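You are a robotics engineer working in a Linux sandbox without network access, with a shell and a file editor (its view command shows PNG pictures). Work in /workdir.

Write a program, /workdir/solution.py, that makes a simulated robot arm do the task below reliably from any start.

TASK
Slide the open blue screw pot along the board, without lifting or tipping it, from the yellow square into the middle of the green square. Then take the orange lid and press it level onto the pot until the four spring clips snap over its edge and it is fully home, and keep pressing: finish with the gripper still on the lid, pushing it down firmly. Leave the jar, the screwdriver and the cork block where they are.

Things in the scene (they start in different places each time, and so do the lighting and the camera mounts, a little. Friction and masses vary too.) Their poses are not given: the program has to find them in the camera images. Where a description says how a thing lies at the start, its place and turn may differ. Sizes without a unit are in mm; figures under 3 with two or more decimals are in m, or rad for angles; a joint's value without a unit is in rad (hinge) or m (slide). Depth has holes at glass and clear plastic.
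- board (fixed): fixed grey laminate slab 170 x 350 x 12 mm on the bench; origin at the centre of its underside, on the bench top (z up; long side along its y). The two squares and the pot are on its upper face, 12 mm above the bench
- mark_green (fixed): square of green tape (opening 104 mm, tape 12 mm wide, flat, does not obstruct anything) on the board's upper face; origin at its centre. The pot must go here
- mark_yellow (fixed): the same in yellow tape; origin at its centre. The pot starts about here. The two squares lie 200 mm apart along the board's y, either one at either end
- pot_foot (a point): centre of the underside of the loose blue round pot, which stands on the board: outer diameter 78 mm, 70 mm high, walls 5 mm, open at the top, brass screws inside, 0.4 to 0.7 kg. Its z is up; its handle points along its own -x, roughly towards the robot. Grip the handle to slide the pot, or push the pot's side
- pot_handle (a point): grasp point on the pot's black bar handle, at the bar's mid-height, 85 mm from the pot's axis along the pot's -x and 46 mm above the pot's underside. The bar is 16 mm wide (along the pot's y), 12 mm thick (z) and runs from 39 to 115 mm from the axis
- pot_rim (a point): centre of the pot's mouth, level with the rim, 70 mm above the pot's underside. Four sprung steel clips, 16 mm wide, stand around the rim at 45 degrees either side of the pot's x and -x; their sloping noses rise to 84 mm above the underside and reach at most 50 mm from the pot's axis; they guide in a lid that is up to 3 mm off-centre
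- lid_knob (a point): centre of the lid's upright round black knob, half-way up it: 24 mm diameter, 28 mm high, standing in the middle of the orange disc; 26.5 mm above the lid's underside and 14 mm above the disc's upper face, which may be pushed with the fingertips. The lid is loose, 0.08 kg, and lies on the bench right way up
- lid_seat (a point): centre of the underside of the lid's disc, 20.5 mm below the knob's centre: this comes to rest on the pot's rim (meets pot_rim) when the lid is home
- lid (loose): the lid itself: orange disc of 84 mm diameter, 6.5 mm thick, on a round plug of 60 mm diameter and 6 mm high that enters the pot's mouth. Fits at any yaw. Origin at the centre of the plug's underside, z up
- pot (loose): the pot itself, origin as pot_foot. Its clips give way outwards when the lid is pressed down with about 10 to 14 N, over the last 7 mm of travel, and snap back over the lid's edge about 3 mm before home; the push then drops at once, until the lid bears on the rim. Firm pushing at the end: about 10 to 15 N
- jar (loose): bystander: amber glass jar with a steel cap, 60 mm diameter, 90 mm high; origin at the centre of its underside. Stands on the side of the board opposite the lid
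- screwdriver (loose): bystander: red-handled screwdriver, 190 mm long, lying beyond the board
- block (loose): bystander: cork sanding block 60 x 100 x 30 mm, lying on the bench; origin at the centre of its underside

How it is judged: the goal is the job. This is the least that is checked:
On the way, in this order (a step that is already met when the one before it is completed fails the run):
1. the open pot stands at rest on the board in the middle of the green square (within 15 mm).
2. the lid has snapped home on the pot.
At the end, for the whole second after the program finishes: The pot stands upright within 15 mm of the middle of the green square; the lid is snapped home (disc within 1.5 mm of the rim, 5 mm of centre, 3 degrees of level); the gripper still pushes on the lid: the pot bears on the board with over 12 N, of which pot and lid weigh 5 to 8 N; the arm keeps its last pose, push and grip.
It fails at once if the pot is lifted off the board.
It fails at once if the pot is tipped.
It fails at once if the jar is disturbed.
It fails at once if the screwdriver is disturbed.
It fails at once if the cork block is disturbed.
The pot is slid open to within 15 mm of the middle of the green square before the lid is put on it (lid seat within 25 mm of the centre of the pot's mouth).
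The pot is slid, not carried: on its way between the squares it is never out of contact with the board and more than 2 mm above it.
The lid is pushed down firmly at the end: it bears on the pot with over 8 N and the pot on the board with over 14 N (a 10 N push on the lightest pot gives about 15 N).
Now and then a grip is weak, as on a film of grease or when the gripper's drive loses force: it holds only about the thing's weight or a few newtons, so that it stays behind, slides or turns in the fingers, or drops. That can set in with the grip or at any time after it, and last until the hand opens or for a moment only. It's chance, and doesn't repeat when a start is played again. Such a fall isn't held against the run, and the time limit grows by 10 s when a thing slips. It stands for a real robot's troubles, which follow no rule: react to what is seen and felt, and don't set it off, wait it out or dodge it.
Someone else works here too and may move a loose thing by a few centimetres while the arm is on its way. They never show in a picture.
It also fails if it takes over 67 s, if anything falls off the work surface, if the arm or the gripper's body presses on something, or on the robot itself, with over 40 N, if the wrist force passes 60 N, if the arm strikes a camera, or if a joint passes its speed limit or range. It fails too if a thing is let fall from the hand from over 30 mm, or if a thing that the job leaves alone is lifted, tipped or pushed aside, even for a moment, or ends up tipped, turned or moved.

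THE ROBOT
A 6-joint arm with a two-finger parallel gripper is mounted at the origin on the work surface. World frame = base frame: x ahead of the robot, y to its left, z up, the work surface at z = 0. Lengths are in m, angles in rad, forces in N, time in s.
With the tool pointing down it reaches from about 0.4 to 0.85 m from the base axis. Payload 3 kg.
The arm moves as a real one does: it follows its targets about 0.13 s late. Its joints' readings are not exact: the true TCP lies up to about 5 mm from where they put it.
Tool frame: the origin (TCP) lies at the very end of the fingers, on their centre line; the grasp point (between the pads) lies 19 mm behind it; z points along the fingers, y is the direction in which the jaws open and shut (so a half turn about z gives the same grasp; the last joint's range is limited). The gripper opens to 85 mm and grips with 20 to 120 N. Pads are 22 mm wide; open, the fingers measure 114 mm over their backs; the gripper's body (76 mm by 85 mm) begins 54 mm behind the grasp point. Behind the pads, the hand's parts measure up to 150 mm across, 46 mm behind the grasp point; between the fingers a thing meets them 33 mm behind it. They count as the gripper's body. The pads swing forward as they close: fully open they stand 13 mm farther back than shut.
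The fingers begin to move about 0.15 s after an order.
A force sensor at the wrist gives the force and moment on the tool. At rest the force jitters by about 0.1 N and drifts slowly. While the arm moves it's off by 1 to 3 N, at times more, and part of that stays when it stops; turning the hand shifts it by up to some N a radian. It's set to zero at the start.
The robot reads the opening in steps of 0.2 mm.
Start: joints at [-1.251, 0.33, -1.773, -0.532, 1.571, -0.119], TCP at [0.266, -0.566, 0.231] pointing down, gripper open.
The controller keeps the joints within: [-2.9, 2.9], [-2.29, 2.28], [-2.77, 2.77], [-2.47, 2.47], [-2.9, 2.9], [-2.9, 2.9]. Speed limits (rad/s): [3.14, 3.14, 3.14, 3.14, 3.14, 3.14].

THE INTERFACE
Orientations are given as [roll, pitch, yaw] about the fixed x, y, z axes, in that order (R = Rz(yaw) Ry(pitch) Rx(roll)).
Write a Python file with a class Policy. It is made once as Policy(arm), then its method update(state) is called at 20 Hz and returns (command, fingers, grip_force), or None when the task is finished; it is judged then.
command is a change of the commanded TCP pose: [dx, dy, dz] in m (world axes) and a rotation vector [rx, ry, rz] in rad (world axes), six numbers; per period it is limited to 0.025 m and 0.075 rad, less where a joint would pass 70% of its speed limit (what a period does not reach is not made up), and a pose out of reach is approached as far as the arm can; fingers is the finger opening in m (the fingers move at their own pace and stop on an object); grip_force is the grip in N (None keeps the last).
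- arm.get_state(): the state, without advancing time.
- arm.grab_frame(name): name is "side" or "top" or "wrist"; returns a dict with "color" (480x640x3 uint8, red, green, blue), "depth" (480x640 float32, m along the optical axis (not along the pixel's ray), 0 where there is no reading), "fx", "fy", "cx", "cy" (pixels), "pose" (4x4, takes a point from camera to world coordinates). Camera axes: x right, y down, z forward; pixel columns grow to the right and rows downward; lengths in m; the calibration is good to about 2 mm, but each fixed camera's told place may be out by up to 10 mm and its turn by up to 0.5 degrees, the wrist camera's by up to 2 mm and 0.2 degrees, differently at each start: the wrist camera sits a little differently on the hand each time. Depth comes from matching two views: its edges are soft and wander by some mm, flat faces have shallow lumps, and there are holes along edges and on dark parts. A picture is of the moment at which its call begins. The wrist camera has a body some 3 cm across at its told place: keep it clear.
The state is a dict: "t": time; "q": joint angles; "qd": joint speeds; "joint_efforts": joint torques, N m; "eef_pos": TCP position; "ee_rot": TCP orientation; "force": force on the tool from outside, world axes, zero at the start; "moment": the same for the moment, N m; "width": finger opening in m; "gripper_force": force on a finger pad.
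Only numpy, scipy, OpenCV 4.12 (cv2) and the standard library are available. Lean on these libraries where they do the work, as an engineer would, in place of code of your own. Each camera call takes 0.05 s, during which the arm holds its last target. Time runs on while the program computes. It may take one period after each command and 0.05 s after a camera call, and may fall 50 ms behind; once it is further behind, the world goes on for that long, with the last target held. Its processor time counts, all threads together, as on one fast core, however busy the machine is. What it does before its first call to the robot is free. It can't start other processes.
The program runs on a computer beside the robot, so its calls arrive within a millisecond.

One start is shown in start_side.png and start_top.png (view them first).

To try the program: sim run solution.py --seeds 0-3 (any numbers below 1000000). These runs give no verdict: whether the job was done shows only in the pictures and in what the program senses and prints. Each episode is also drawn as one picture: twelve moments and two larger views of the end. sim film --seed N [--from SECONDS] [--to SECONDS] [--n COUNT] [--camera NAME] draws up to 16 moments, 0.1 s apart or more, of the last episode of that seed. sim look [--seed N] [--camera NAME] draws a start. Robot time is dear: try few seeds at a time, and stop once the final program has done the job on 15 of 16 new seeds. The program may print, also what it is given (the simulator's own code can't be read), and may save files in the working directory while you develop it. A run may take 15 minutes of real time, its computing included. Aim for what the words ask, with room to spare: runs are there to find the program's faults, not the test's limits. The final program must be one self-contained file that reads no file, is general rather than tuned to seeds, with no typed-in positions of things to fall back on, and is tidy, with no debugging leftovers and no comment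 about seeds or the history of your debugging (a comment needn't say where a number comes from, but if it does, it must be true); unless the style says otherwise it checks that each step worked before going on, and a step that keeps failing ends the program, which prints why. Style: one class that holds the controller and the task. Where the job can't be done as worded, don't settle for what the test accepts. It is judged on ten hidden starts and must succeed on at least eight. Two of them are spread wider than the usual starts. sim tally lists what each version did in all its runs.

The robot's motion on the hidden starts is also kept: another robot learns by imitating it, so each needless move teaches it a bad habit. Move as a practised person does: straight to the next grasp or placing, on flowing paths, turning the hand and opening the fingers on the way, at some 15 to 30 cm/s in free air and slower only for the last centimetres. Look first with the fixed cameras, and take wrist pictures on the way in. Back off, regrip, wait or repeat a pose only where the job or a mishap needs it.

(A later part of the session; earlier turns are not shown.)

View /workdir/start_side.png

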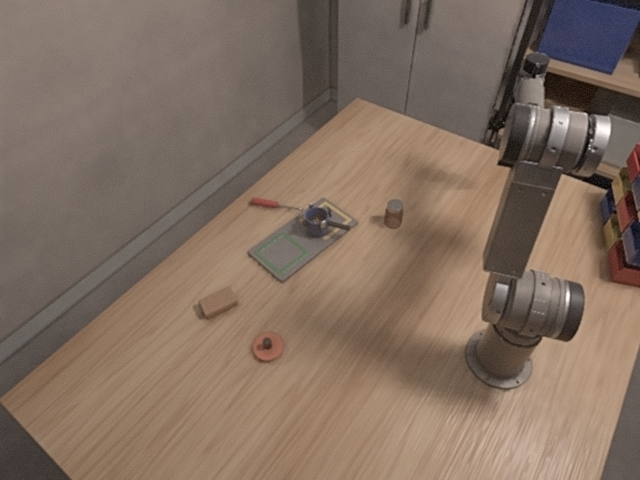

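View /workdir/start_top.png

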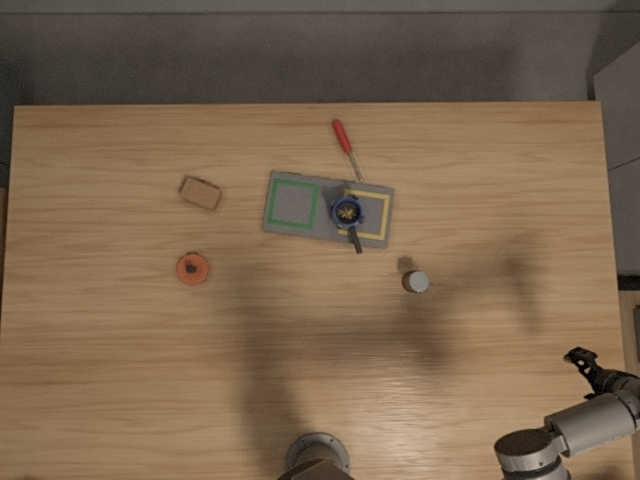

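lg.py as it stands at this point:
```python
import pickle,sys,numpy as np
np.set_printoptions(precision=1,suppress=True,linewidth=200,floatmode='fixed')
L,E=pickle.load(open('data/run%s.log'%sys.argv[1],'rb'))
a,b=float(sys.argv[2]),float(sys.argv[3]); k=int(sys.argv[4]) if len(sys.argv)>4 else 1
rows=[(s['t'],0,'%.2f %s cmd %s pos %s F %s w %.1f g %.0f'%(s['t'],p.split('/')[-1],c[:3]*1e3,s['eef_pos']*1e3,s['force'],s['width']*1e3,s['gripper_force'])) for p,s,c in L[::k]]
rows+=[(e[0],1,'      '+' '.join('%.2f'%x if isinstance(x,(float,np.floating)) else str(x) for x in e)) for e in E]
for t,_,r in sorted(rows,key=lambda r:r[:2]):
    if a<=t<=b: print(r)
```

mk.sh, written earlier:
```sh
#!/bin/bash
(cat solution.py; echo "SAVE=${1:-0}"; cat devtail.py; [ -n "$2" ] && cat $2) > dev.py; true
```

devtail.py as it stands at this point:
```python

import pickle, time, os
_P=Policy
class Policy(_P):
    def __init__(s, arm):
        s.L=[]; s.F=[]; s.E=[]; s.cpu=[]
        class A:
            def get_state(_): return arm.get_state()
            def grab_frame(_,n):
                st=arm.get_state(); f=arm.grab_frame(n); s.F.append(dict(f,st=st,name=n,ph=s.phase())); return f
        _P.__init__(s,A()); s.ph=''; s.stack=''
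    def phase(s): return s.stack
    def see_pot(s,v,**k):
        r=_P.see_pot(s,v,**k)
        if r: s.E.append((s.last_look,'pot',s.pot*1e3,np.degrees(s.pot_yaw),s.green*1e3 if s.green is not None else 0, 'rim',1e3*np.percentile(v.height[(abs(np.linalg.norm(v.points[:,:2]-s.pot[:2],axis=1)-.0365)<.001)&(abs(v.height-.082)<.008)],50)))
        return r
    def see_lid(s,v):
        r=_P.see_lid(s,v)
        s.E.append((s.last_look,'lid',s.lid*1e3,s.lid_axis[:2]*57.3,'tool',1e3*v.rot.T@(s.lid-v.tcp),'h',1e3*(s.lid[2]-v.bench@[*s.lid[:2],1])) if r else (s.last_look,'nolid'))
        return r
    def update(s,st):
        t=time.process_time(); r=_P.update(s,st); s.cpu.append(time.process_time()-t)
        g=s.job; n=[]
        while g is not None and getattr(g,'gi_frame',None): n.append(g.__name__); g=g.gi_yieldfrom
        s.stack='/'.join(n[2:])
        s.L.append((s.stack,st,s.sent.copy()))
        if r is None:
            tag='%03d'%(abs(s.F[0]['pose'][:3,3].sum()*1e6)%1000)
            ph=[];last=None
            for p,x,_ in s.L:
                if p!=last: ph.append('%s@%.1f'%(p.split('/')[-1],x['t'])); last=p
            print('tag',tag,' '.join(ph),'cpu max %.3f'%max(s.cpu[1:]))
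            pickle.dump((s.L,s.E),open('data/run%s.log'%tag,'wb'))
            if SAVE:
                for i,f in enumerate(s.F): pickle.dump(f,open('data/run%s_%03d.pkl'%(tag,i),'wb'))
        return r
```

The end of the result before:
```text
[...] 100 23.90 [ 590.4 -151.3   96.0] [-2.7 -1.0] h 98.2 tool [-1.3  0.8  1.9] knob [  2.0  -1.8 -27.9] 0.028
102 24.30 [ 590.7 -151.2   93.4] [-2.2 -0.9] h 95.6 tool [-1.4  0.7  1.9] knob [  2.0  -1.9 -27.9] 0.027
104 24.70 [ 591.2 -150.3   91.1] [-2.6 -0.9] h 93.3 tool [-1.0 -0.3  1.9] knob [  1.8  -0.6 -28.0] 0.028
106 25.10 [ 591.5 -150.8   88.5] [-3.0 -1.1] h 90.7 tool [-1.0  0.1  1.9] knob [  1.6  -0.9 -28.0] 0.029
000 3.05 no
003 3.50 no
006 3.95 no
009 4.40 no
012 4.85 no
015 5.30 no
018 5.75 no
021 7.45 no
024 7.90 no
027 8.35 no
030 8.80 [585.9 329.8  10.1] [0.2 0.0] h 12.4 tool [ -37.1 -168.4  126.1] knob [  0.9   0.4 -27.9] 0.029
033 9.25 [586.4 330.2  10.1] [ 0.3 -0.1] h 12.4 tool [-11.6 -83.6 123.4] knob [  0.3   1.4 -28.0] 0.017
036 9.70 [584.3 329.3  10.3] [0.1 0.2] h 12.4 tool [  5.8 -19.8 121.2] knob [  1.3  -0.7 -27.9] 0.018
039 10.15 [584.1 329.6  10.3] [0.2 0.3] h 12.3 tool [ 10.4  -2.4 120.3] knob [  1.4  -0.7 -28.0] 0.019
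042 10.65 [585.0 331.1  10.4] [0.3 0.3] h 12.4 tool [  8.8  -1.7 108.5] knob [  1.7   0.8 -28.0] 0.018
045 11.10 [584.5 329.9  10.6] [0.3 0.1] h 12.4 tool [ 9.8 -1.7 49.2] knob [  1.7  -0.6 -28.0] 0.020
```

```bash
cd /workdir; rm data/run*; python3 - <<'E'
s=open('devtail.py').read()
s=s.replace("""        t=time.process_time(); r=_P.update(s,st); s.cpu.append(time.process_time()-t)
""","""        t=time.process_time(); r=None if s.fin else _P.update(s,st); s.cpu.append(time.process_time()-t)
        if r is None:
            s.fin.append(st['force'][2])
            if len(s.fin)<22: r=(np.zeros(6),s.fingers,s.grip)
""").replace("s.cpu=[]","s.cpu=[]; s.fin=[]")
s=s.replace("            pickle.dump((s.L","""            sl=[x for p,x,_ in s.L if p.endswith('slide')]
            if sl:
                z=np.array([x['eef_pos'][2] for x in sl])*1e3; F=np.array([x['force'][2] for x in sl]); rim=[e[-1] for e in s.E if e[1]=='pot' and sl[0]['t']-.1<=e[0]<=sl[-1]['t']]
                print('slide dz %.1f %.1f Fz %.1f %.1f rim %.1f %.1f'%((z-z[0]).min(),(z-z[0]).max(),F.min(),F.max(),min(rim),max(rim)),'poterr %.1f'%(s.pot_error()*1e3),'lid-green %.1f'%(1e3*norm(s.lid[:2]-s.green[:2])),'endF',np.round(s.fin[::7],1),'lat',np.round(st['force'][:2],1))
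            pickle.dump((s.L""")
open('devtail.py','w').write(s)
E
./mk.sh 0; sim run dev.py --seeds 0-3
```

```text
seed 0: ran (15.6 s)
  peaks (forces smoothed over 0.04 s; joint_speed as a share of its limit): {'wrist_N': 28.5, 'joint_speed': 0.23}
  printed:
    Lid is home, 0.8 mm off the rim, under a push of 14.5 N
    tag 010 reach@0.0 close_on@3.6 slide@4.0 release@6.2 reach@6.5 touch_down@8.6 close_on@9.1 @9.3 cpu max 0.110
    slide dz -0.5 0.0 Fz 2.6 7.5 rim 82.0 82.3 poterr 1.7 lid-green 1.9 endF [14.  14.2 14.1 14.1] lat [-8.6 -0.7]
seed 1: ran (16.75 s)
  peaks (forces smoothed over 0.04 s; joint_speed as a share of its limit): {'wrist_N': 18.29, 'joint_speed': 0.27}
  printed:
    Lid is home, 0.5 mm off the rim, under a push of 14.4 N
    tag 968 reach@0.0 close_on@3.2 slide@3.7 release@5.4 reach@5.6 touch_down@8.8 close_on@9.2 @9.6 cpu max 0.066
    slide dz -0.2 0.4 Fz -2.8 7.5 rim 81.8 82.0 poterr 0.8 lid-green 0.9 endF [14.3 14.3 14.4 14.3] lat [-3.4  3. ]
seed 2: ran (15.6 s)
  peaks (forces smoothed over 0.04 s; joint_speed as a share of its limit): {'wrist_N': 15.61, 'joint_speed': 0.27}; upsets: ['lid was moved 19 mm at 7.3 s']
  printed:
    Lid is home, 0.2 mm off the rim, under a push of 14.7 N
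    tag 651 reach@0.0 close_on@3.8 slide@4.2 release@5.6 reach@5.8 touch_down@8.4 close_on@8.8 @9.1 cpu max 0.071
    slide dz -2.2 0.0 Fz 2.0 11.1 rim 81.7 82.8 poterr 5.4 lid-green 5.8 endF [14.1 14.5 14.3 14.5] lat [-4.6  1.5]
seed 3: ran (18.35 s)
  peaks (forces smoothed over 0.04 s; joint_speed as a share of its limit): {'wrist_N': 14.1, 'joint_speed': 0.23}; upsets: ['lid was moved 25 mm at 3.3 s']
  printed:
    Lid is home, 0.7 mm off the rim, under a push of 14.1 N
    tag 361 reach@0.0 close_on@3.7 slide@4.2 release@6.5 reach@6.7 touch_down@10.2 close_on@10.7 @11.0 cpu max 0.064
    slide dz -1.0 0.0 Fz 1.7 13.3 rim 81.8 82.2 poterr 6.1 lid-green 5.7 endF [13.4 13.3 13.6 13.4] lat [-4.3  1.7]
seed 0 drawn, picture: /workdir/pics/film_21_0.png
seed 1 drawn, picture: /workdir/pics/film_21_1.png
seed 2 drawn, picture: /workdir/pics/film_21_2.png
seed 3 drawn, picture: /workdir/pics/film_21_3.png
4 run
```

```bash
cd /workdir; python3 lg.py 010 7.9 15 1; python3 lg.py 651 4.0 6.2 2;  python3 lg.py 361 4.0 7 2
```

View /workdir/pics/film_21_3.png

```text
7.95 reach cmd [ 493.0 -337.3   47.4] pos [ 491.7 -322.6   85.3] F [-5.1 -2.7  0.8] w 46.0 g 0
8.00 reach cmd [ 493.0 -337.3   38.2] pos [ 491.7 -328.0   76.8] F [-5.0 -3.3  1.1] w 46.0 g 0
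8.05 reach cmd [ 493.1 -337.3   23.5] pos [ 491.5 -332.1   65.8] F [-4.6 -2.6 -0.7] w 46.0 g 0
      8.05 lid [ 494.1 -336.0   10.5] [ 0.5 -0.5] tool [ 1.7  4.7 55.3] h 12.44
8.15 reach cmd [ 493.2 -337.1   18.7] pos [ 490.7 -335.1   46.5] F [-5.5 -2.8 -0.3] w 46.0 g 0
8.20 reach cmd [ 493.6 -336.7   15.7] pos [ 490.9 -335.8   38.9] F [-4.9 -2.4  0.5] w 46.0 g 0
8.25 reach cmd [ 494.1 -336.1   13.5] pos [ 491.0 -336.0   30.8] F [-4.2 -3.1 -0.5] w 46.0 g 0
      8.25 lid [ 494.2 -337.1   10.7] [ 0.5 -0.3] tool [ 2.9  2.0 20.1] h 12.47
8.35 reach cmd [ 494.1 -336.0   13.5] pos [ 491.0 -336.0   20.0] F [-5.0 -2.9 -0.1] w 46.0 g 0
8.40 reach cmd [ 494.1 -336.0   13.5] pos [ 491.5 -336.5   17.7] F [-4.4 -2.7  0.1] w 46.0 g 0
8.45 reach cmd [ 494.1 -336.0   13.5] pos [ 491.9 -336.8   16.0] F [-4.7 -2.4  0.1] w 46.0 g 0
      8.45 lid [ 494.6 -336.9   10.9] [ 0.5 -0.4] tool [2.6 0.8 5.2] h 12.48
8.55 touch_down cmd [ 494.1 -336.0   13.0] pos [ 492.5 -337.3   14.6] F [-4.5 -2.5 -0.2] w 46.0 g 0
8.60 touch_down cmd [ 494.1 -336.0   12.6] pos [ 492.6 -337.5   14.4] F [-4.4 -2.5  0.1] w 46.0 g 0
8.65 touch_down cmd [ 494.1 -336.0   12.1] pos [ 492.8 -337.6   14.2] F [-4.3 -2.8 -0.2] w 46.0 g 0
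8.70 touch_down cmd [ 494.1 -336.0   11.7] pos [ 492.9 -337.7   13.8] F [-4.3 -2.5  0.1] w 46.0 g 0
8.75 touch_down cmd [ 494.1 -336.0   11.2] pos [ 492.9 -337.7   13.4] F [-4.3 -2.4 -0.1] w 40.1 g 0
8.80 touch_down cmd [ 494.1 -336.0   10.8] pos [ 492.9 -337.7   12.9] F [-4.3 -2.4 -0.1] w 32.7 g 0
8.85 touch_down cmd [ 494.1 -336.0   10.3] pos [ 493.0 -337.8   12.5] F [-4.5 -2.3 -0.2] w 29.2 g 0
8.90 touch_down cmd [ 494.1 -336.0    9.9] pos [ 493.0 -337.8   12.0] F [-4.6 -2.5 -0.1] w 29.0 g 0
8.95 touch_down cmd [ 494.1 -336.0    9.4] pos [ 493.0 -337.8   11.5] F [-4.9 -2.5  0.0] w 29.0 g 0
9.00 touch_down cmd [ 494.1 -336.0    9.0] pos [ 493.1 -337.7   11.1] F [-4.6 -2.8  0.2] w 29.0 g 0
9.05 close_on cmd [ 494.1 -336.0   11.0] pos [ 493.6 -337.6   11.0] F [-6.5 -2.8  6.6] w 29.0 g 3
9.10 close_on cmd [ 494.1 -336.0   11.0] pos [ 494.0 -337.6   11.0] F [-7.4 -2.1 10.5] w 29.0 g 5
9.15 close_on cmd [ 494.1 -336.0   11.0] pos [ 494.2 -337.5   11.0] F [-5.6 -3.8  7.2] w 29.0 g 4
9.20 close_on cmd [ 494.1 -336.0   11.0] pos [ 494.2 -337.5   11.0] F [-5.5 -3.8  6.9] w 29.0 g 4
9.25 close_on cmd [ 494.1 -336.0   11.0] pos [ 494.5 -337.6   11.2] F [-11.6  -0.5  28.4] w 23.3 g 31
9.30 close_on cmd [ 494.1 -336.0   11.0] pos [ 494.7 -337.7   11.4] F [-10.2   1.9  27.4] w 22.5 g 59
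9.35  cmd [ 494.1 -336.0   11.1] pos [ 494.7 -337.7   11.4] F [-10.1   2.0  27.6] w 22.5 g 59
      9.35 lid [ 495.9 -336.7   10.9] [ 0.3 -0.3] tool [ 1.4 -0.7  0.5] h 12.48
9.45  cmd [ 494.1 -336.0   11.8] pos [ 494.7 -337.7   11.4] F [-10.2   2.0  27.5] w 22.5 g 59
9.50  cmd [ 494.1 -336.0   13.6] pos [ 494.7 -337.7   11.4] F [-10.4   2.0  27.5] w 22.5 g 59
9.55  cmd [ 494.1 -336.0   21.9] pos [ 494.7 -337.7   11.4] F [-10.3   2.1  27.7] w 22.5 g 59
      9.55 lid [ 496.0 -336.9   10.9] [ 0.5 -0.4] tool [ 1.5 -0.5  0.4] h 12.51
9.65  cmd [ 494.1 -336.0   28.6] pos [ 494.7 -337.7   11.6] F [-4.6 -2.7 -1.4] w 22.5 g 53
9.70  cmd [ 494.1 -336.0   36.8] pos [ 494.7 -337.7   13.5] F [-4.5 -2.4 -2.2] w 22.5 g 52
9.75  cmd [ 494.4 -335.6   56.0] pos [ 495.0 -338.0   18.4] F [-4.7 -2.8 -1.9] w 22.5 g 52
      9.75 lid [ 496.4 -337.4   17.8] [ 0.4 -0.3] tool [ 1.5 -0.2  0.7] h 19.41
9.85  cmd [ 495.1 -334.1   66.0] pos [ 496.2 -339.1   31.5] F [-4.5 -2.4 -1.4] w 22.5 g 52
9.90  cmd [ 496.7 -331.0   76.0] pos [ 496.5 -339.3   39.4] F [-5.4 -2.6 -2.5] w 22.5 g 52
9.95  cmd [ 503.0 -318.9   95.5] pos [ 497.2 -338.7   50.0] F [-4.8 -2.4 -1.3] w 22.5 g 52
      9.95 lid [ 498.4 -338.2   49.4] [ 0.2 -0.3] tool [ 1.4 -0.2  0.6] h 51.19
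10.05  cmd [ 507.7 -309.8  104.1] pos [ 498.8 -335.8   69.0] F [-5.2 -2.7 -1.6] w 22.5 g 52
10.10  cmd [ 513.2 -299.2  111.4] pos [ 500.5 -331.9   77.7] F [-4.5 -4.1 -1.6] w 22.5 g 52
10.15  cmd [ 523.8 -278.7  119.6] pos [ 503.5 -324.8   87.9] F [-4.8 -2.2 -1.3] w 22.5 g 52
      10.15 lid [ 504.7 -324.0   87.3] [ 0.3 -0.3] tool [ 1.3 -0.4  0.6] h 89.44
10.25  cmd [ 531.6 -263.6  123.0] pos [ 511.0 -308.3  104.0] F [-5.8 -2.5  0.0] w 22.5 g 52
10.30  cmd [ 537.8 -251.6  124.0] pos [ 514.9 -299.3  109.1] F [-5.1 -4.8 -0.1] w 22.5 g 52
10.35  cmd [ 549.0 -229.8  124.3] pos [ 520.7 -286.3  113.7] F [-4.5 -3.9 -0.9] w 22.5 g 52
      10.35 lid [ 521.9 -285.6  113.0] [ 0.5 -0.4] tool [ 1.3 -0.4  0.7] h 115.29
10.45  cmd [ 556.4 -215.6  124.3] pos [ 532.4 -262.3  119.6] F [-5.0 -2.3 -0.7] w 22.5 g 52
10.50  cmd [ 562.6 -203.6  124.3] pos [ 537.8 -251.8  120.9] F [-4.8 -4.1  0.4] w 22.5 g 52
10.55  cmd [ 573.8 -181.9  124.3] pos [ 544.8 -238.5  121.6] F [-3.9 -2.8 -0.5] w 22.5 g 52
      10.55 pot [ 590.7 -150.4   79.3] 15.16 [ 592.0 -151.5 1371.2] rim 82.02
      10.55 lid [ 546.1 -237.1  120.9] [ 0.6 -0.5] tool [ 1.6 -1.0  0.6] h 123.23
10.65  cmd [ 579.3 -171.2  124.3] pos [ 557.4 -214.6  123.7] F [-4.2 -3.4 -0.4] w 22.5 g 52
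10.70  cmd [ 583.3 -163.5  124.3] pos [ 563.2 -204.3  125.3] F [-3.8 -4.0 -0.0] w 22.5 g 52
10.75  cmd [ 588.2 -154.1  124.1] pos [ 570.2 -192.0  126.8] F [-4.3 -3.3  0.6] w 22.5 g 52
      10.75 pot [ 590.7 -150.4   79.3] 15.16 [ 592.0 -151.5 1371.2] rim 82.07
      10.75 lid [ 571.2 -191.0  126.2] [ 0.1 -0.3] tool [ 1.3 -0.7  0.7] h 128.55
10.85  cmd [ 589.2 -152.1  122.8] pos [ 580.1 -172.3  127.4] F [-4.6 -2.6 -1.1] w 22.5 g 52
10.90  cmd [ 589.5 -151.4  119.8] pos [ 583.3 -165.7  127.1] F [-3.6 -2.5 -0.6] w 22.5 g 52
10.95  cmd [ 589.6 -151.4  110.7] pos [ 586.1 -159.9  126.3] F [-3.5 -2.0 -0.5] w 22.5 g 52
      10.95 pot [ 590.7 -150.4   79.3] 15.16 [ 592.0 -151.5 1371.2] rim 82.03
      10.95 lid [ 587.2 -159.2  125.6] [ 0.3 -0.4] tool [ 1.2 -0.4  0.6] h 128.01
11.05  cmd [ 589.6 -151.4  106.7] pos [ 588.0 -153.4  121.9] F [-3.5 -1.9  0.4] w 22.5 g 52
11.10  cmd [ 589.6 -151.4  104.2] pos [ 588.1 -152.2  118.2] F [-4.8 -2.6 -1.3] w 22.5 g 52
11.15  cmd [ 589.6 -151.4  103.3] pos [ 589.6 -152.2  114.7] F [-4.7 -2.3 -1.3] w 22.5 g 52
      11.15 lid [ 590.7 -151.5  114.0] [ 0.4 -0.5] tool [ 1.2 -0.4  0.7] h 116.30
11.25  cmd [ 589.6 -151.4  103.0] pos [ 591.7 -152.7  109.5] F [-4.3 -2.4 -1.1] w 22.5 g 52
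11.30  cmd [ 589.6 -151.4  102.8] pos [ 591.9 -152.7  107.9] F [-4.5 -2.8 -0.6] w 22.5 g 52
11.35  cmd [ 589.6 -151.4  100.6] pos [ 591.4 -152.5  106.3] F [-4.7 -2.5 -1.0] w 22.5 g 52
      11.35 lid [ 592.5 -151.7  105.7] [ 0.3 -0.5] tool [ 1.3 -0.4  0.6] h 107.96
11.45  cmd [ 589.4 -151.2   99.5] pos [ 590.7 -152.1  104.6] F [-4.6 -2.4 -0.9] w 22.5 g 52
11.50  cmd [ 589.3 -151.1   98.4] pos [ 590.6 -152.0  103.8] F [-4.5 -2.4 -1.2] w 22.5 g 52
11.55  cmd [ 589.1 -150.9   96.2] pos [ 590.4 -151.9  102.5] F [-4.3 -2.3 -0.7] w 22.5 g 52
      11.55 lid [ 591.5 -151.2  101.9] [ 0.4 -0.4] tool [ 1.3 -0.4  0.7] h 104.03
11.65  cmd [ 589.1 -150.9   95.1] pos [ 589.9 -151.6  100.1] F [-4.4 -2.3 -0.4] w 22.5 g 52
11.70  cmd [ 589.0 -150.8   94.0] pos [ 589.7 -151.5   99.1] F [-4.5 -2.7 -0.7] w 22.5 g 52
11.75  cmd [ 589.0 -150.7   91.8] pos [ 589.6 -151.4   97.8] F [-4.2 -3.0 -0.6] w 22.5 g 52
      11.75 lid [ 590.8 -151.0   97.1] [ 0.4 -0.5] tool [ 1.2 -0.1  0.7] h 99.27
11.85  cmd [ 589.1 -150.6   90.7] pos [ 589.3 -151.1   95.5] F [-4.6 -2.7 -0.5] w 22.5 g 52
11.90  cmd [ 589.1 -150.6   90.1] pos [ 589.3 -151.0   94.5] F [-5.5 -2.0  0.9] w 22.5 g 52
11.95  cmd [ 589.1 -150.6   89.2] pos [ 589.4 -151.1   93.5] F [-6.4 -2.3  4.1] w 22.5 g 53
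      11.95 lid [ 591.4 -148.8   92.8] [ 0.2 -0.4] tool [ 2.5 -1.6  0.7] h 94.94
12.05  cmd [ 589.1 -150.6   88.9] pos [ 589.8 -151.1   92.2] F [-7.2 -1.8  8.7] w 22.5 g 54
12.10  cmd [ 589.1 -150.6   88.6] pos [ 590.0 -151.1   91.8] F [-7.0 -2.0  9.9] w 22.5 g 54
12.15  cmd [ 589.1 -150.6   88.4] pos [ 590.1 -151.2   91.4] F [-6.9 -1.9 11.1] w 22.5 g 54
12.20  cmd [ 589.1 -150.6   88.2] pos [ 590.2 -151.2   91.1] F [-7.2 -1.9 12.2] w 22.5 g 54
12.25  cmd [ 589.1 -150.6   88.0] pos [ 590.2 -151.3   90.8] F [-7.4 -1.5 12.7] w 22.5 g 55
12.30  cmd [ 589.1 -150.6   87.8] pos [ 590.3 -151.3   90.6] F [-7.8 -1.5 12.9] w 22.5 g 55
12.35  cmd [ 589.1 -150.6   87.6] pos [ 590.3 -151.3   90.4] F [-7.5 -1.6 13.3] w 22.5 g 55
12.40  cmd [ 589.1 -150.6   87.5] pos [ 590.3 -151.3   90.2] F [-7.2 -2.3  8.3] w 22.5 g 53
12.45  cmd [ 589.1 -150.6   87.4] pos [ 590.1 -151.2   89.7] F [-6.5 -2.3  9.8] w 22.5 g 52
12.50  cmd [ 589.1 -150.6   87.2] pos [ 589.6 -151.0   88.9] F [-5.4 -2.6  1.5] w 22.5 g 51
12.55  cmd [ 589.1 -150.6   86.9] pos [ 589.4 -150.9   88.3] F [-5.0 -2.7  2.2] w 22.5 g 51
12.60  cmd [ 589.1 -150.6   86.7] pos [ 589.2 -150.8   88.0] F [-4.4 -2.8  2.1] w 22.5 g 51
12.65  cmd [ 589.1 -150.6   86.4] pos [ 588.9 -150.7   87.4] F [-3.6  2.2  1.0] w 22.5 g 51
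12.70  cmd [ 589.1 -150.6   86.2] pos [ 589.0 -150.7   87.3] F [-5.3 -1.3 -0.9] w 22.5 g 51
12.75  cmd [ 589.1 -150.6   85.9] pos [ 589.1 -150.8   87.2] F [-5.9 -1.4  1.8] w 22.5 g 51
12.80  cmd [ 589.1 -150.6   85.7] pos [ 589.3 -150.9   87.2] F [-6.3 -1.1  4.2] w 22.5 g 52
12.85  cmd [ 589.1 -150.6   85.5] pos [ 589.4 -150.9   87.2] F [-7.1 -1.4  6.9] w 22.5 g 53
12.90  cmd [ 589.1 -150.6   85.4] pos [ 589.5 -151.0   87.2] F [-7.4 -1.0  9.4] w 22.5 g 53
12.95  cmd [ 589.1 -150.6   85.4] pos [ 589.7 -151.0   87.2] F [-8.0 -1.2 11.2] w 22.5 g 54
13.00  cmd [ 589.1 -150.6   85.4] pos [ 589.8 -151.0   87.1] F [-8.0 -1.1 12.4] w 22.5 g 54
13.05  cmd [ 589.1 -150.6   85.4] pos [ 589.9 -151.1   87.2] F [-8.2 -1.0 13.3] w 22.5 g 54
13.10  cmd [ 589.1 -150.6   85.4] pos [ 589.9 -151.1   87.1] F [-8.3 -0.9 13.4] w 22.5 g 54
13.15  cmd [ 589.1 -150.6   85.4] pos [ 589.9 -151.1   87.1] F [-8.2 -1.0 13.8] w 22.5 g 55
13.20  cmd [ 589.1 -150.6   85.4] pos [ 589.9 -151.1   87.1] F [-8.2 -0.8 14.0] w 22.5 g 55
      13.20 lid [ 591.0 -149.9   86.5] [ 0.5 -0.4] tool [ 1.3 -0.9  0.6] h 88.63
13.30  cmd [ 589.1 -150.6   85.4] pos [ 589.9 -151.1   87.1] F [-8.8 -1.0 13.7] w 22.5 g 55
13.35  cmd [ 589.1 -150.6   85.4] pos [ 589.9 -151.1   87.1] F [-8.7 -0.8 14.2] w 22.5 g 55
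13.40  cmd [ 589.1 -150.6   85.4] pos [ 590.0 -151.1   87.1] F [-8.8 -0.8 14.1] w 22.5 g 55
13.45  cmd [ 589.1 -150.6   85.4] pos [ 589.9 -151.1   87.1] F [-8.9 -0.8 14.2] w 22.5 g 55
13.50  cmd [ 589.1 -150.6   85.4] pos [ 589.9 -151.1   87.1] F [-8.7 -0.8 14.1] w 22.5 g 55
13.55  cmd [ 589.1 -150.6   85.4] pos [ 589.9 -151.1   87.1] F [-8.7 -0.8 14.1] w 22.5 g 55
13.60  cmd [ 589.1 -150.6   85.4] pos [ 589.9 -151.1   87.1] F [-8.9 -0.9 14.2] w 22.5 g 55
13.65  cmd [ 589.1 -150.6   85.4] pos [ 589.9 -151.1   87.1] F [-8.7 -0.6 14.1] w 22.5 g 55
13.70  cmd [ 589.1 -150.6   85.4] pos [ 589.9 -151.1   87.2] F [-8.6 -0.7 14.1] w 22.5 g 55
13.75  cmd [ 589.1 -150.6   85.4] pos [ 589.9 -151.1   87.1] F [-9.0 -0.8 14.2] w 22.5 g 55
13.80  cmd [ 589.1 -150.6   85.4] pos [ 589.9 -151.1   87.1] F [-8.9 -0.8 14.1] w 22.5 g 55
13.85  cmd [ 589.1 -150.6   85.4] pos [ 589.9 -151.1   87.1] F [-8.7 -0.8 14.1] w 22.5 g 55
13.90  cmd [ 589.1 -150.6   85.4] pos [ 589.9 -151.1   87.1] F [-8.8 -0.8 14.2] w 22.5 g 55
13.95  cmd [ 589.1 -150.6   85.4] pos [ 589.9 -151.1   87.1] F [-8.9 -0.7 14.1] w 22.5 g 55
14.00  cmd [ 589.1 -150.6   85.4] pos [ 589.9 -151.1   87.1] F [-8.6 -0.7 14.1] w 22.5 g 55
14.05  cmd [ 589.1 -150.6   85.4] pos [ 589.9 -151.1   87.2] F [-9.0 -0.7 14.1] w 22.5 g 55
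14.10  cmd [ 589.1 -150.6   85.4] pos [ 589.9 -151.1   87.1] F [-8.9 -0.7 14.3] w 22.5 g 55
14.15  cmd [ 589.1 -150.6   85.4] pos [ 589.9 -151.1   87.1] F [-8.8 -0.6 14.2] w 22.5 g 55
14.20  cmd [ 589.1 -150.6   85.4] pos [ 589.9 -151.1   87.1] F [-8.6 -0.7 14.1] w 22.5 g 55
14.25  cmd [ 589.1 -150.6   85.4] pos [ 589.9 -151.1   87.2] F [-8.8 -0.8 14.3] w 22.5 g 55
14.30  cmd [ 589.1 -150.6   85.4] pos [ 589.9 -151.1   87.1] F [-8.6 -0.7 14.1] w 22.5 g 55
4.00 close_on cmd [541.8  66.7  39.4] pos [542.3  66.5  40.6] F [0.1 1.0 0.1] w 40.1 g 0
4.10 close_on cmd [541.8  66.7  39.4] pos [542.1  66.5  40.3] F [ 0.1  0.6 -0.0] w 25.2 g 0
4.20 close_on cmd [541.8  66.7  39.4] pos [542.1  66.6  40.3] F [-0.6  1.7  2.8] w 15.3 g 31
      4.25 pot [626.2  51.6  79.4] -11.04 [ 577.8  -20.2 1402.1] rim 81.85
4.35 slide cmd [541.6  66.3  39.4] pos [542.1  66.6  40.4] F [-0.8  1.8  2.3] w 15.3 g 31
4.45 slide cmd [538.5  60.8  42.2] pos [542.1  66.5  40.3] F [-0.8  1.8  2.4] w 15.3 g 31
      4.45 pot [626.2  51.5  79.5] -11.10 [ 577.7  -20.2 1401.9] rim 81.75
4.60 slide cmd [533.9  52.9  41.4] pos [539.9  66.6  40.3] F [2.2 1.6 2.4] w 15.3 g 31
      4.65 pot [621.8  50.5  79.5] -10.81 [ 577.7  -20.3 1402.1] rim 81.91
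4.75 slide cmd [524.6  37.7  40.6] pos [534.3  59.4  39.8] F [2.6 4.4 9.1] w 15.3 g 32
4.85 slide cmd [514.6  22.7  40.1] pos [528.9  50.1  39.5] F [ 2.3  4.6 10.6] w 15.3 g 32
      4.85 pot [612.8  35.7  79.4] -10.66 [ 577.7  -20.3 1402.0] rim 82.24
5.00 slide cmd [507.7  13.0  39.9] pos [520.1  35.8  38.9] F [2.4 4.2 8.8] w 15.3 g 32
      5.05 pot [600.0  15.9  79.4] -10.61 [ 577.7  -20.3 1402.0] rim 82.56
5.15 slide cmd [498.6   1.0  39.7] pos [509.8  20.7  38.5] F [ 2.0  3.5 10.4] w 15.3 g 32
5.25 slide cmd [494.2  -4.5  39.6] pos [503.3  11.6  38.4] F [ 2.4  3.6 11.1] w 15.3 g 32
      5.25 pot [586.8  -2.8  79.4] -10.65 [ 577.7  -20.3 1402.0] rim 82.71
5.40 slide cmd [493.7  -5.1  39.5] pos [496.3   2.5  38.2] F [ 1.9  3.8 10.4] w 15.3 g 32
      5.45 pot [578.3 -13.8  79.4] -10.79 [ 577.7  -20.3 1402.0] rim 82.76
5.55 slide cmd [493.7  -5.1  39.5] pos [493.5  -1.1  38.2] F [ 2.1  3.3 10.5] w 15.3 g 32
5.65 release cmd [493.7  -5.1  39.5] pos [493.1  -1.6  38.1] F [ 2.4  3.7 10.4] w 15.3 g 32
5.75 release cmd [493.7  -5.1  39.5] pos [493.0  -1.7  38.1] F [ 2.5  3.3 10.7] w 15.3 g 32
      5.80 pot [579.2 -16.3  79.4] -10.27 [ 577.7  -20.3 1402.0] rim 82.10
5.90 reach cmd [493.7  -5.1  40.3] pos [492.2  -2.5  37.7] F [0.0 0.8 0.2] w 36.1 g 0
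6.00 reach cmd [493.7  -5.1  50.6] pos [492.7  -3.6  38.7] F [-0.1  0.8 -0.5] w 45.8 g 0
      6.00 nolid
6.15 reach cmd [493.7  -5.1  65.5] pos [494.5  -4.9  45.1] F [-0.0  1.3 -0.9] w 46.0 g 0
      6.20 pot [579.0 -16.2  79.3] -9.83 [ 577.7  -20.3 1402.0] rim 81.96
      6.20 nolid
4.00 close_on cmd [539.6  57.7  41.1] pos [539.9  57.5  42.0] F [-0.6  0.3 -0.1] w 25.2 g 0
4.10 close_on cmd [539.6  57.7  41.1] pos [539.9  57.5  42.0] F [-1.0 -0.6  2.4] w 15.3 g 31
      4.15 pot [620.5  30.0  80.6] -19.77 [ 618.7 -179.4   37.7] rim 81.83
4.25 slide cmd [539.7  57.3  41.1] pos [539.9  57.5  42.0] F [-1.3 -0.2  1.8] w 15.3 g 31
4.35 slide cmd [540.7  51.3  41.1] pos [539.9  57.5  42.0] F [-1.4 -0.5  1.7] w 15.3 g 31
      4.35 pot [620.5  30.0  80.6] -19.78 [ 618.7 -179.4   37.7] rim 81.80
4.50 slide cmd [542.2  42.6  41.1] pos [539.9  57.5  42.0] F [-2.6  1.8  3.5] w 15.3 g 31
      4.55 pot [620.6  28.9  80.6] -19.42 [ 618.7 -179.4   37.7] rim 81.86
4.65 slide cmd [544.7  25.3  41.1] pos [540.4  49.7  41.4] F [-1.2  4.2 10.4] w 15.3 g 32
4.75 slide cmd [546.6   7.5  41.1] pos [541.2  39.5  41.1] F [-0.7  3.9 13.3] w 15.3 g 33
      4.75 pot [621.6  12.7  80.6] -19.49 [ 618.7 -179.4   38.3] rim 82.21
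4.90 slide cmd [547.6  -4.5  41.1] pos [543.1  23.1  41.1] F [-1.6  4.6  9.8] w 15.3 g 32
      4.95 pot [624.6 -10.3  80.6] -19.45 [ 618.7 -179.4   38.9] rim 82.11
5.05 slide cmd [548.6 -22.5  41.1] pos [545.3   4.6  41.4] F [-0.7  1.9  6.2] w 15.3 g 32
5.15 slide cmd [548.9 -40.5  41.1] pos [546.1  -7.5  41.3] F [-0.5  2.7  7.4] w 15.3 g 32
      5.15 pot [626.7 -34.2  80.6] -19.42 [ 618.7 -179.4   39.2] rim 82.08
5.30 slide cmd [548.9 -52.6  41.1] pos [547.0 -24.6  41.3] F [-0.3  3.9  6.8] w 15.3 g 32
      5.35 pot [627.8 -58.2  80.5] -19.50 [ 618.7 -179.5   39.5] rim 82.17
5.45 slide cmd [548.3 -70.7  41.1] pos [547.4 -43.3  41.3] F [-0.4  2.3  7.7] w 15.3 g 32
5.55 slide cmd [547.0 -88.9  41.1] pos [547.2 -55.5  41.3] F [0.2 2.3 6.6] w 15.3 g 32
      5.55 pot [627.8 -82.2  80.6] -19.39 [ 618.7 -179.5   39.7] rim 81.98
5.70 slide cmd [ 545.9 -101.0   41.1] pos [546.6 -72.8  41.3] F [-0.7  4.7  7.7] w 15.3 g 32
      5.75 pot [ 626.7 -106.3   80.6] -19.42 [ 618.7 -179.0   38.9] rim 82.00
5.85 slide cmd [ 543.7 -119.1   41.1] pos [545.3 -91.5  41.3] F [-0.7  2.3  7.1] w 15.3 g 32
5.95 slide cmd [ 541.0 -136.7   41.1] pos [ 544.0 -103.7   41.3] F [-0.1  2.8  7.3] w 15.3 g 32
      5.95 pot [ 624.6 -130.4   80.6] -19.45 [ 618.7 -179.3   39.4] rim 82.02
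6.10 slide cmd [ 539.4 -145.5   41.1] pos [ 541.8 -120.9   41.2] F [0.2 3.5 7.2] w 15.3 g 32
      6.15 pot [ 621.5 -154.0   80.5] -19.52 [ 618.8 -179.3   39.9] rim 82.11
6.25 slide cmd [ 538.2 -151.4   41.1] pos [ 539.3 -137.0   41.2] F [-0.8  2.0  7.3] w 15.3 g 32
6.35 slide cmd [ 538.1 -151.8   41.1] pos [ 538.2 -143.1   41.3] F [-0.3  2.7  6.7] w 15.3 g 32
      6.35 pot [ 618.8 -169.9   80.6] -19.58 [ 618.8 -179.3   40.6] rim 82.03
6.50 release cmd [ 538.1 -151.8   41.1] pos [ 537.6 -146.8   41.3] F [-0.2  2.6  7.1] w 15.3 g 32
6.60 release cmd [ 538.1 -151.8   41.1] pos [ 537.4 -147.1   41.2] F [-0.3  2.7  7.4] w 15.3 g 32
6.70 reach cmd [ 538.1 -151.8   41.2] pos [ 537.1 -147.3   40.8] F [-0.9  0.6  0.1] w 21.2 g 0
      6.70 pot [ 618.9 -174.3   80.5] -19.09 [ 618.8 -179.3   40.6] rim 81.80
6.85 reach cmd [ 538.1 -151.8   43.8] pos [ 537.3 -149.1   40.7] F [-0.8  0.2 -0.2] w 43.5 g 0
      6.90 nolid
7.00 reach cmd [ 538.1 -151.8   59.0] pos [ 536.5 -150.2   39.8] F [-0.2  0.0 -1.6] w 46.0 g 0
```

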